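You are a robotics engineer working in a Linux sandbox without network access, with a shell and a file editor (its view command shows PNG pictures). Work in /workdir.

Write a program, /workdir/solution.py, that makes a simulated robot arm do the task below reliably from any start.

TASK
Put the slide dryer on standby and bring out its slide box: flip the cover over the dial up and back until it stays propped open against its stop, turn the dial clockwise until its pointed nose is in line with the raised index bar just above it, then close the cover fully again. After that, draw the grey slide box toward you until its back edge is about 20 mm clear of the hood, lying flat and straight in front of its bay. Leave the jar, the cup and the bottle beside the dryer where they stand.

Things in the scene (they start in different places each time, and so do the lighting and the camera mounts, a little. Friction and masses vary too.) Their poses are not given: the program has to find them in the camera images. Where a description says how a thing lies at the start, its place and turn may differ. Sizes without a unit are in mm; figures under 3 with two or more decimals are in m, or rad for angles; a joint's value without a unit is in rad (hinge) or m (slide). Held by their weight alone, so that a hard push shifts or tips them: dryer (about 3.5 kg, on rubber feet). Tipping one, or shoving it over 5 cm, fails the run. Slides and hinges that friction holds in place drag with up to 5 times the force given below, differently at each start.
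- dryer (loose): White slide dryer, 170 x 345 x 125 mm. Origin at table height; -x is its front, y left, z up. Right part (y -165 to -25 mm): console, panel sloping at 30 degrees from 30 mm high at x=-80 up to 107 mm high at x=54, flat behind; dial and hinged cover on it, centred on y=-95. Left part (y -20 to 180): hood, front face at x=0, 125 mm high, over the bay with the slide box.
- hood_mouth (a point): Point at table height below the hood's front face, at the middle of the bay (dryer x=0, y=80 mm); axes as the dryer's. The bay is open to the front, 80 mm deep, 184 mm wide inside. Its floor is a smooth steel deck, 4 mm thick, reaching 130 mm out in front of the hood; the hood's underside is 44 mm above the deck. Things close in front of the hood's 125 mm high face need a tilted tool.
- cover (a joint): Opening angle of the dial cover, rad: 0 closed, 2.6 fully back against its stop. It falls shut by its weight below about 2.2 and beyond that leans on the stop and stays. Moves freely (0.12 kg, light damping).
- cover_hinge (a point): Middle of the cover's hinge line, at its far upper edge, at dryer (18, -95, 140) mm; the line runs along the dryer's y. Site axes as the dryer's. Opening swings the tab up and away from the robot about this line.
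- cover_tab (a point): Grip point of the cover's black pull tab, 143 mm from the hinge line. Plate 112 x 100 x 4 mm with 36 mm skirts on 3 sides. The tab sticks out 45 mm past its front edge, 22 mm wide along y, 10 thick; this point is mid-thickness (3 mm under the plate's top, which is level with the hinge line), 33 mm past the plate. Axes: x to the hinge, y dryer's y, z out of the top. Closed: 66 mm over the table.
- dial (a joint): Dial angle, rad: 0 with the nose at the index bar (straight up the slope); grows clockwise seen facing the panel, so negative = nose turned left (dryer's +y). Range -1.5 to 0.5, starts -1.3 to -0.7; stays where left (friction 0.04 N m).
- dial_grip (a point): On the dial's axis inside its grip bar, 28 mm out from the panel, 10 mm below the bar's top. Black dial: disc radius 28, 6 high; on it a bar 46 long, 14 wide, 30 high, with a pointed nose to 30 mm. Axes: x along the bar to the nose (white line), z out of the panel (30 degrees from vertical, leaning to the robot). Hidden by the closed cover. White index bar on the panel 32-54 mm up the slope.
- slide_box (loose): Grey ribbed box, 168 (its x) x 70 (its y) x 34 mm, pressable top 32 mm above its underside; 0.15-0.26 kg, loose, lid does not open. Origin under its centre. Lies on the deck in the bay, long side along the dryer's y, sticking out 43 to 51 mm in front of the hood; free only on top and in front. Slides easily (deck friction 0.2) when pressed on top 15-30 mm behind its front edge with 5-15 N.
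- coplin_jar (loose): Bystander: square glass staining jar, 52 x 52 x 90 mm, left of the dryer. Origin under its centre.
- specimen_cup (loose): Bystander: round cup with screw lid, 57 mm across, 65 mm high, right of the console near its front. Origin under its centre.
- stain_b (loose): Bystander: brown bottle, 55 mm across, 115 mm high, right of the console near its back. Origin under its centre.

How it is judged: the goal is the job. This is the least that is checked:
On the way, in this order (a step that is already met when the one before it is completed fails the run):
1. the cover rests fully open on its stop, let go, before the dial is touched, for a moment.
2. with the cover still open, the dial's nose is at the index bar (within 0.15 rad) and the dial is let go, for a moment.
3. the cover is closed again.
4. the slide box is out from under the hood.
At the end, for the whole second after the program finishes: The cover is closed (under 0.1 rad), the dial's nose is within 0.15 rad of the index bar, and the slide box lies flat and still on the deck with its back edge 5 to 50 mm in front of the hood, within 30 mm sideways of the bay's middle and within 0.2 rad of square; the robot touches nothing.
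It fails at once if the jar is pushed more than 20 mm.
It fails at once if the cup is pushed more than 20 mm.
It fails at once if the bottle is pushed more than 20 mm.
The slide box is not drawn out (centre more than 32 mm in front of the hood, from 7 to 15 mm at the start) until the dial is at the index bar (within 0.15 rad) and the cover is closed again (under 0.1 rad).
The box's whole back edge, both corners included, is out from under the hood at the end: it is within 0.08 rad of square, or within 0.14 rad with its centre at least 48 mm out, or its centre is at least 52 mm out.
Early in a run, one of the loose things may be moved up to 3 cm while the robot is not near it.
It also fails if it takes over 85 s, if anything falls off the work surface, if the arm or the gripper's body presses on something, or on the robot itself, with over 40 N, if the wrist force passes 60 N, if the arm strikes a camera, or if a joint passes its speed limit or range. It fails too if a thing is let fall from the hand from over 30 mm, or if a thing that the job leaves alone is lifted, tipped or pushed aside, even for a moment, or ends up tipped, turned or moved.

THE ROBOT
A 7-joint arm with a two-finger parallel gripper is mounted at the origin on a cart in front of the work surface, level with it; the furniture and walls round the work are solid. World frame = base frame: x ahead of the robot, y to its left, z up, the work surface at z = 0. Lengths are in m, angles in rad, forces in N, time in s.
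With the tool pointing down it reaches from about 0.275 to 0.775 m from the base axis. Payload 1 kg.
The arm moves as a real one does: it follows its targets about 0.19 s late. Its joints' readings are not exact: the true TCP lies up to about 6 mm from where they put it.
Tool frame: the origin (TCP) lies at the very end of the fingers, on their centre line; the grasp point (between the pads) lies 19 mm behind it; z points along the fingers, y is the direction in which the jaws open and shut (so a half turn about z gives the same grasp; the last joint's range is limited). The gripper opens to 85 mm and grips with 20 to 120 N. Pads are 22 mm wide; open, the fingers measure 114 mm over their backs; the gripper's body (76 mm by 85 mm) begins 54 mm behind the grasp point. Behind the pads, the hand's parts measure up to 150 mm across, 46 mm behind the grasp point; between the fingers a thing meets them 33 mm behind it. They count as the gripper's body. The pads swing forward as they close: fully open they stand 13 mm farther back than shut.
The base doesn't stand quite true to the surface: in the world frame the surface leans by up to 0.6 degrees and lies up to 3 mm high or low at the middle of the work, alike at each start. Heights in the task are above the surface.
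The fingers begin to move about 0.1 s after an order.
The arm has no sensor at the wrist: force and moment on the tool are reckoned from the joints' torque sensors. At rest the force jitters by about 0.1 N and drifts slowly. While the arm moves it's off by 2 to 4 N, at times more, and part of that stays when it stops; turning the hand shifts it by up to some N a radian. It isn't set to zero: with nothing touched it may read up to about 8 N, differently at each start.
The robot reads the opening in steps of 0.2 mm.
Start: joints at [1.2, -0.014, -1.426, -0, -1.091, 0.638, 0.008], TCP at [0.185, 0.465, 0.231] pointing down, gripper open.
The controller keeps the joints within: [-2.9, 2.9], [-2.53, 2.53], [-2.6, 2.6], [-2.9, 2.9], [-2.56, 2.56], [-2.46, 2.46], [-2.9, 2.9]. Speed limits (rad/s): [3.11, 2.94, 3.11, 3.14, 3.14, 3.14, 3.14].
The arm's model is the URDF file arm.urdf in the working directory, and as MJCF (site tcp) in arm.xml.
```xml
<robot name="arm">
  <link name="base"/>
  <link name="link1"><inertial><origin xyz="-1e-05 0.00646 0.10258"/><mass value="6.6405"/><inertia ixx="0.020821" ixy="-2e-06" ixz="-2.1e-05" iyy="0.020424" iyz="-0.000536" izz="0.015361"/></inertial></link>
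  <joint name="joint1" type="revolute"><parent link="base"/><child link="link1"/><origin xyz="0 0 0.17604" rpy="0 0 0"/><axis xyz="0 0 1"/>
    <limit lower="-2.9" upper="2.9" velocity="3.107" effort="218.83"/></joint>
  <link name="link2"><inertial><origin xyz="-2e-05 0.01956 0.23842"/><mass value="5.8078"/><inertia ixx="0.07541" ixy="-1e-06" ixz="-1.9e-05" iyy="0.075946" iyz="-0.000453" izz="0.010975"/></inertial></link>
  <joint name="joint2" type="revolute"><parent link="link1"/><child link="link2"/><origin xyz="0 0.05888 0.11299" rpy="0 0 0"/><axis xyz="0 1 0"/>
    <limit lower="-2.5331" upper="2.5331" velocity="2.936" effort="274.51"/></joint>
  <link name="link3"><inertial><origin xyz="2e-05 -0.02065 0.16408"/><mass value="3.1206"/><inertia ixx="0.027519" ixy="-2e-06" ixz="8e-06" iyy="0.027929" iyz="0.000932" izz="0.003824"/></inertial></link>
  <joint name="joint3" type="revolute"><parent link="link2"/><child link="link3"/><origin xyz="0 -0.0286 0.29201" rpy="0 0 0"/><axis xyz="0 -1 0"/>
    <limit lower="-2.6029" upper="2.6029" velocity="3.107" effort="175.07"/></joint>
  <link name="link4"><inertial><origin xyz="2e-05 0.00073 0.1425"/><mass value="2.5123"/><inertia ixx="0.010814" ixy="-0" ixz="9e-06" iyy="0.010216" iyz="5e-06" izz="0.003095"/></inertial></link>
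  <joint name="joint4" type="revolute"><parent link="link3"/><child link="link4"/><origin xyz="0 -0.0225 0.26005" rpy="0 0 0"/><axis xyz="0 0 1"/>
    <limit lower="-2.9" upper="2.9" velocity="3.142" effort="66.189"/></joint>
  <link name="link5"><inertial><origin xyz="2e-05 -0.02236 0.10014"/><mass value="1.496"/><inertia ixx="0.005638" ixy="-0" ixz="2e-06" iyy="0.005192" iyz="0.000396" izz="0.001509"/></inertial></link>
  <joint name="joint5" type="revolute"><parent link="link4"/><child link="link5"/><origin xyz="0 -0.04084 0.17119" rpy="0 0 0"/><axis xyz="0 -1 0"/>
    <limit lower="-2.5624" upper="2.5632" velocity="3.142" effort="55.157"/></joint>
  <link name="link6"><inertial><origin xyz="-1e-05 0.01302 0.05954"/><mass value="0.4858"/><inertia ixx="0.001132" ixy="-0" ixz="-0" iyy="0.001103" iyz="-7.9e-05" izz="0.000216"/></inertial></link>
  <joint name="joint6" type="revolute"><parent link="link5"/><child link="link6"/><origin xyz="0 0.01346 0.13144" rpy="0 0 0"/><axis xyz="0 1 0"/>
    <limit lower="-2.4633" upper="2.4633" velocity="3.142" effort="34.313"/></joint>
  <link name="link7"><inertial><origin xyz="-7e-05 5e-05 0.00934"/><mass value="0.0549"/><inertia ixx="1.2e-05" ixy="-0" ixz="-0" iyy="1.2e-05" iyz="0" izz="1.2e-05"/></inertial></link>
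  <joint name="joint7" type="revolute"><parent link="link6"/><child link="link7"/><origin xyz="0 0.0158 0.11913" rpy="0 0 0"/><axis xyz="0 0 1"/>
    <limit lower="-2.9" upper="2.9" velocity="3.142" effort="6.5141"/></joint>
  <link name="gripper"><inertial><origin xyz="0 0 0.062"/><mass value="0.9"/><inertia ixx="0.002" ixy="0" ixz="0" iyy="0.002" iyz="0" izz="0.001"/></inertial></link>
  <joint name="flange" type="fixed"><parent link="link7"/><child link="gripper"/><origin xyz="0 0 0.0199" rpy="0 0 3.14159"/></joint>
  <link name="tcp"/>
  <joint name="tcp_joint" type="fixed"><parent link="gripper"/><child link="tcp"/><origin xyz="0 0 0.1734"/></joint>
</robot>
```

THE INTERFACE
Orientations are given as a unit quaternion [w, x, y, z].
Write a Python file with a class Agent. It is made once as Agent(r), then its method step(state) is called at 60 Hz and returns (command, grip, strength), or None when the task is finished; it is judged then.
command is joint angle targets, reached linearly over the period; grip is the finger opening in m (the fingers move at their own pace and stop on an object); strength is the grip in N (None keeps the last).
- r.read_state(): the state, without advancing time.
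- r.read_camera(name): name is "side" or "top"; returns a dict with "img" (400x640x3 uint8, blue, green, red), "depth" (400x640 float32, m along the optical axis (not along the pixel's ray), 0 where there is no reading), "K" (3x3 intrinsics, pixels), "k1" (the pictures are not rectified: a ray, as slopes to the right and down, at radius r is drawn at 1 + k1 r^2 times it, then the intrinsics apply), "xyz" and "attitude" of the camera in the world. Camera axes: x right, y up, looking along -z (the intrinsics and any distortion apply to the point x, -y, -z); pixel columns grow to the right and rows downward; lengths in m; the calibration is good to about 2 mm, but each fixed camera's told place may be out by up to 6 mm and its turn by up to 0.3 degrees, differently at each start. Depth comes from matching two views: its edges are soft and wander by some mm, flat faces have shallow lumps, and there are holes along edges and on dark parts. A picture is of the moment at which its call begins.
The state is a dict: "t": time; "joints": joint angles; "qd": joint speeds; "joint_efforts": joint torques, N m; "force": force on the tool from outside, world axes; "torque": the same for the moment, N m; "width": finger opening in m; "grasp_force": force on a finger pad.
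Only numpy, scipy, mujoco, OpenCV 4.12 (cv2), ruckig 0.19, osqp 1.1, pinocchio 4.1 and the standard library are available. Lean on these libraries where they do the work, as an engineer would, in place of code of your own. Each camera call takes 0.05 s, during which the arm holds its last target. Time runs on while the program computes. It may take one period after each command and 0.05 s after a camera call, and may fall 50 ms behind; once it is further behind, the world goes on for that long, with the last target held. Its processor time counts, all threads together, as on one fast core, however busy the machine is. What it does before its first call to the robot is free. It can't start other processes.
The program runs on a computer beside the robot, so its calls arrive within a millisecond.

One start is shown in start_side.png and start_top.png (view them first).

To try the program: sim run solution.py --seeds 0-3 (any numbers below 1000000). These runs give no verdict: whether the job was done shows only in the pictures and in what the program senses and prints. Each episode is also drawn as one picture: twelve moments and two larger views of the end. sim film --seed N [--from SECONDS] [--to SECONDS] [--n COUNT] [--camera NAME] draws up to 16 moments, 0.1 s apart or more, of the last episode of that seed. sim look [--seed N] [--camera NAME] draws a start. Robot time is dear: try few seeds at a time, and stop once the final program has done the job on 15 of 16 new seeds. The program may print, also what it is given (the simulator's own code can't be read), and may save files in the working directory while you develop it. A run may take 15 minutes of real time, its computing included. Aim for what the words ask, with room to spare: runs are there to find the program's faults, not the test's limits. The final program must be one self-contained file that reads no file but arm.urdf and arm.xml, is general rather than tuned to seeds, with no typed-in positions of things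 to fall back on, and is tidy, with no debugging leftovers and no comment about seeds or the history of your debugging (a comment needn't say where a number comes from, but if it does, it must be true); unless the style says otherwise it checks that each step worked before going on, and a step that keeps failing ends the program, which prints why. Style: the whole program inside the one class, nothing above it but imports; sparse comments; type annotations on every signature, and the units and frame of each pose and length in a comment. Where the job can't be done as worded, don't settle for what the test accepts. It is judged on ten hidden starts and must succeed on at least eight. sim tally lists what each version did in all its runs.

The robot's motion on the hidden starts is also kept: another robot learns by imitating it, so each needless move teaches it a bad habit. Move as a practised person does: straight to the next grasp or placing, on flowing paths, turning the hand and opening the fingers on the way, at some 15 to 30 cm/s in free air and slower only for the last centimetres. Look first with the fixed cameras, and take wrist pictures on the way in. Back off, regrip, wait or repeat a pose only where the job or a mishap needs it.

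View /workdir/start_side.png

View /workdir/start_top.png

```bash
cd /workdir; ls -la; cat arm.xml; sim --help; nproc
```

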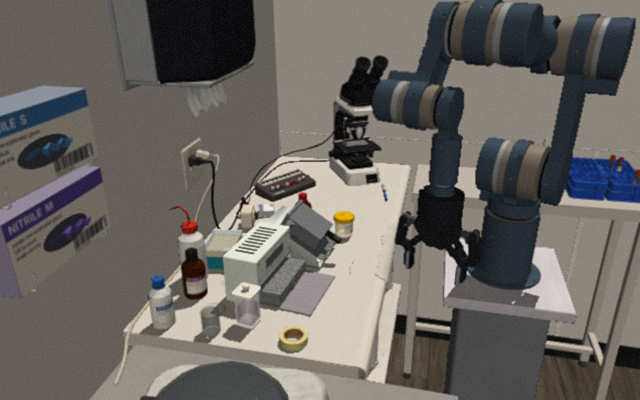

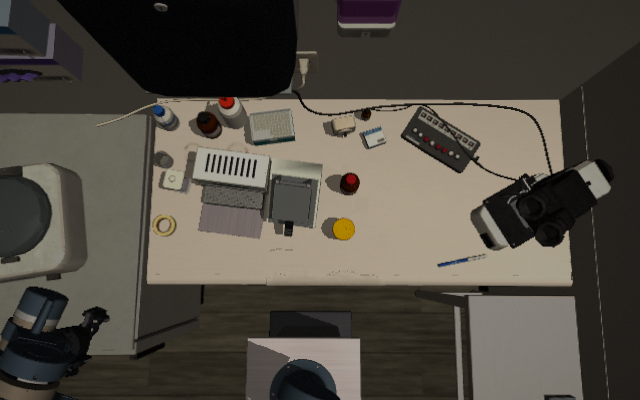

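```text
total 784
drwxr-xr-x  3 agent agent   4096 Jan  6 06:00 .
drwxr-xr-x 23 root  root    4096 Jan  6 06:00 ..
-rw-r--r--  1 agent agent   3490 Jan  1  1970 arm.urdf
-rw-r--r--  1 agent agent   2422 Jan  1  1970 arm.xml
drwxr-xr-x  2 agent agent   4096 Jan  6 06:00 pics
-rw-r--r--  1 agent agent 455766 Jan  1  1970 start_side.png
-rw-r--r--  1 agent agent 322737 Jan  1  1970 start_top.png
<mujoco model="arm">
  <compiler angle="radian" eulerseq="XYZ"/>
  <worldbody>
    <body name="link1" pos="0 0 0.17604" euler="0 0 0">
      <joint name="joint1" axis="0 0 1" range="-2.9 2.9" armature="6.94"/>
      <inertial pos="-1e-05 0.00646 0.10258" mass="6.6405" fullinertia="0.020821 0.020424 0.015361 -2e-06 -2.1e-05 -0.000536"/>
      <body name="link2" pos="0 0.05888 0.11299" euler="0 0 0">
        <joint name="joint2" axis="0 1 0" range="-2.5331 2.5331" armature="11.4"/>
        <inertial pos="-2e-05 0.01956 0.23842" mass="5.8078" fullinertia="0.07541 0.075946 0.010975 -1e-06 -1.9e-05 -0.000453"/>
        <body name="link3" pos="0 -0.0286 0.29201" euler="0 0 0">
          <joint name="joint3" axis="0 -1 0" range="-2.6029 2.6029" armature="6.5"/>
          <inertial pos="2e-05 -0.02065 0.16408" mass="3.1206" fullinertia="0.027519 0.027929 0.003824 -2e-06 8e-06 0.000932"/>
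          <body name="link4" pos="0 -0.0225 0.26005" euler="0 0 0">
            <joint name="joint4" axis="0 0 1" range="-2.9 2.9" armature="0.845"/>
            <inertial pos="2e-05 0.00073 0.1425" mass="2.5123" fullinertia="0.010814 0.010216 0.003095 -0 9e-06 5e-06"/>
            <body name="link5" pos="0 -0.04084 0.17119" euler="0 0 0">
              <joint name="joint5" axis="0 -1 0" range="-2.5624 2.5632" armature="0.418"/>
              <inertial pos="2e-05 -0.02236 0.10014" mass="1.496" fullinertia="0.005638 0.005192 0.001509 -0 2e-06 0.000396"/>
              <body name="link6" pos="0 0.01346 0.13144" euler="0 0 0">
                <joint name="joint6" axis="0 1 0" range="-2.4633 2.4633" armature="0.24"/>
                <inertial pos="-1e-05 0.01302 0.05954" mass="0.4858" fullinertia="0.001132 0.001103 0.000216 -0 -0 -7.9e-05"/>
                <body name="link7" pos="0 0.0158 0.11913" euler="0 0 0">
                  <joint name="joint7" axis="0 0 1" range="-2.9 2.9" armature="0.0121"/>
                  <inertial pos="-7e-05 5e-05 0.00934" mass="0.0549" fullinertia="1.2e-05 1.2e-05 1.2e-05 -0 -0 0"/>
                  <body name="gripper" pos="0 0 0.0199" euler="0 0 3.14159">
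                    <inertial pos="0 0 0.062" mass="0.9" diaginertia="0.002 0.002 0.001"/>
                    <site name="tcp" pos="0 0 0.1734"/>
                  </body>
                </body>
              </body>
            </body>
          </body>
        </body>
      </body>
    </body>
  </worldbody>
</mujoco>usage: sim [-h] {run,look,film,tally} ...

positional arguments:
  {run,look,film,tally}

options:
  -h, --help            show this help message and exit
4
```

```bash
cd /workdir; sim run --help; sim look --help; sim film --help; sim tally --help; ls pics; python -c "import matplotlib; print(matplotlib.__version__)"; python -V
mkdir -p dev data
cat > dev/cap.py <<'E'
import numpy as np, pickle, time
class Agent:
    def __init__(s, r):
        s.r=r
        d={'state':r.read_state()}
        for n in ('top','side'):
            d[n]=[r.read_camera(n) for _ in range(3)]
        pickle.dump(d,open('/workdir/data/cap_%d.pkl'%int(time.time()*1000),'wb'))
        for n in ('top','side'):
            c=d[n][0]; print(n,c['K'],c['k1'],c['xyz'],c['attitude'])
        print(d['state'])
    def step(s,st): return None
E
sim run dev/cap.py --seeds 0-3; ls data pics
```

```text
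usage: sim run [-h] [--seeds SEEDS] [--film] program

positional arguments:
  program

options:
  -h, --help     show this help message and exit
  --seeds SEEDS
  --film
usage: sim look [-h] [--seed SEED] [--camera CAMERA]

options:
  -h, --help       show this help message and exit
  --seed SEED
  --camera CAMERA
usage: sim film [-h] [--seed SEED] [--from START] [--to STOP] [--n N]
                [--camera CAMERA]

options:
  -h, --help       show this help message and exit
  --seed SEED
  --from START
  --to STOP
  --n N
  --camera CAMERA
usage: sim tally [-h] [program]

positional arguments:
  program

options:
  -h, --help  show this help message and exit
Python 3.13.15
seed 0: ran (1.6 s)
  peaks (forces smoothed over 0.04 s; joint_speed as a share of its limit): {'wrist_N': 0.03, 'joint_speed': 0.0}
  printed:
    top [[481.78566621   0.         323.5024592 ]
     [  0.         481.78566621 199.98469548]
     [  0.           0.           1.        ]] 0.027921547669457286 [ 0.34357507 -0.00981441  1.40569792] [ 0.70606069  0.05288701 -0.05760116 -0.70382056]
    side [[529.00734955   0.         315.75670077]
     [  0.         529.00734955 204.53038285]
     [  0.           0.           1.        ]] 0.059784041975806106 [0.17838059 1.30743082 0.72478209] [-0.1028137  -0.07093827  0.54079435  0.83182846]
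    {'t': 0.0, 'joints': array([ 1.19958999e+00, -1.37566697e-02, -1.42675071e+00,  6.09744270e-05,
           -1.09149415e+00,  6.38371796e-01,  7.62248905e-03]), 'qd': array([-7.75852836e-04, -2.82792228e-04, -5.89039101e-04,  2.12112532e-04,
            5.96616622e-04,  1.37280481e-03, -8.18290585e-05]), 'joint_efforts': array([  0.41297083, -36.78442014,  29.79156893,  -0.60028362,
             1.28895511,   0.6902517 ,  -0.12096253]), 'force': array([ 1.67646648,  1.97080575, -3.22127411]), 'torque': array([ 0.23570509, -0.41058319, -0.13042637]), 'grasp_force': 0.0, 'width': 0.08532}
seed 1: ran (1.6 s)
  peaks (forces smoothed over 0.04 s; joint_speed as a share of its limit): {'wrist_N': 0.03, 'joint_speed': 0.0}
  printed:
    top [[481.78566621   0.         323.5024592 ]
     [  0.         481.78566621 199.98469548]
     [  0.           0.           1.        ]] 0.027921547669457286 [ 0.34332753 -0.02052605  1.40126595] [-0.69899419 -0.04304532  0.05018628  0.7120643 ]
    side [[529.00734955   0.         315.75670077]
     [  0.         529.00734955 204.53038285]
     [  0.           0.           1.        ]] 0.059784041975806106 [0.19608631 1.3125317  0.74786674] [-0.0988208  -0.06372615  0.53467627  0.83683613]
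    {'t': 0.0, 'joints': array([ 1.19960445e+00, -1.37434180e-02, -1.42677088e+00,  4.65812492e-05,
           -1.09149006e+00,  6.38410043e-01,  7.59390816e-03]), 'qd': array([-6.67814623e-04, -8.41384874e-06,  8.20529225e-04,  8.51261303e-04,
            6.89357353e-04,  8.12002135e-04,  1.29837494e-04]), 'joint_efforts': array([  0.5016564 , -35.52035769,  29.99923904,  -0.81488085,
             2.8486021 ,  -0.51449278,  -0.13505942]), 'force': array([-0.05223462, -2.77103121, -0.85472166]), 'torque': array([-0.1212956 ,  0.03457967, -0.13668446]), 'grasp_force': 0.0, 'width': 0.08532}
seed 2: ran (1.6 s)
  peaks (forces smoothed over 0.04 s; joint_speed as a share of its limit): {'wrist_N': 0.03, 'joint_speed': 0.0}
  printed:
    top [[481.78566621   0.         323.5024592 ]
     [  0.         481.78566621 199.98469548]
     [  0.           0.           1.        ]] 0.027921547669457286 [ 0.32975368 -0.02791405  1.43024292] [-0.69464139 -0.05385905  0.05362969  0.71532957]
    side [[529.00734955   0.         315.75670077]
     [  0.         529.00734955 204.53038285]
     [  0.           0.           1.        ]] 0.059784041975806106 [0.20113918 1.30745584 0.74295071] [-0.10106069 -0.07497301  0.53492615  0.83547579]
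    {'t': 0.0, 'joints': array([ 1.19962391e+00, -1.37429231e-02, -1.42676158e+00,  5.96260085e-05,
           -1.09150580e+00,  6.38421644e-01,  7.60354476e-03]), 'qd': array([ 4.23519134e-04,  2.86364576e-04,  4.65593600e-04, -3.26507140e-04,
            5.98152969e-04,  4.35024375e-04, -9.85420195e-05]), 'joint_efforts': array([-1.04120866e-01, -3.66844369e+01,  3.05017019e+01, -1.34184776e+00,
            2.28879988e+00, -2.96639081e-02, -2.72531701e-02]), 'force': array([-0.1365327 , -0.32238458, -3.00184995]), 'torque': array([ 0.12043881,  0.20483579, -0.03017273]), 'grasp_force': 0.0, 'width': 0.08532}
seed 3: ran (1.6 s)
  peaks (forces smoothed over 0.04 s; joint_speed as a share of its limit): {'wrist_N': 0.03, 'joint_speed': 0.0}
  printed:
    top [[481.78566621   0.         323.5024592 ]
     [  0.         481.78566621 199.98469548]
     [  0.           0.           1.        ]] 0.027921547669457286 [ 0.34497668 -0.02836436  1.42508064] [-0.70101613 -0.04875288  0.04955229  0.70974933]
    side [[529.00734955   0.         315.75670077]
     [  0.         529.00734955 204.53038285]
     [  0.           0.           1.        ]] 0.059784041975806106 [0.17807453 1.30498384 0.7397818 ] [-0.12632677 -0.06204232  0.53531364  0.83284549]
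    {'t': 0.0, 'joints': array([ 1.19960988e+00, -1.37455248e-02, -1.42677602e+00,  5.79827509e-05,
           -1.09147060e+00,  6.38402424e-01,  7.60810435e-03]), 'qd': array([ 3.78676710e-05,  4.32178594e-04, -1.22965501e-04, -1.54487647e-04,
            2.40211489e-04, -1.98335761e-04, -1.94889235e-04]), 'joint_efforts': array([ 3.55895743e-01, -3.46257292e+01,  2.80417020e+01, -7.73668394e-01,
            1.55432414e+00,  2.33025009e-01, -2.21137931e-02]), 'force': array([1.20148752, 0.58728059, 1.26872904]), 'torque': array([ 0.07812406, -0.11024414, -0.03479793]), 'grasp_force': 0.0, 'width': 0.08532}
4 run
data:
cap_1799215233845.pkl
cap_1799215234131.pkl
cap_1799215234329.pkl
cap_1799215235126.pkl

pics:
Traceback (most recent call last):
  File "<string>", line 1, in <module>
    import matplotlib; print(matplotlib.__version__)
    ^^^^^^^^^^^^^^^^^
ModuleNotFoundError: No module named 'matplotlib'
```

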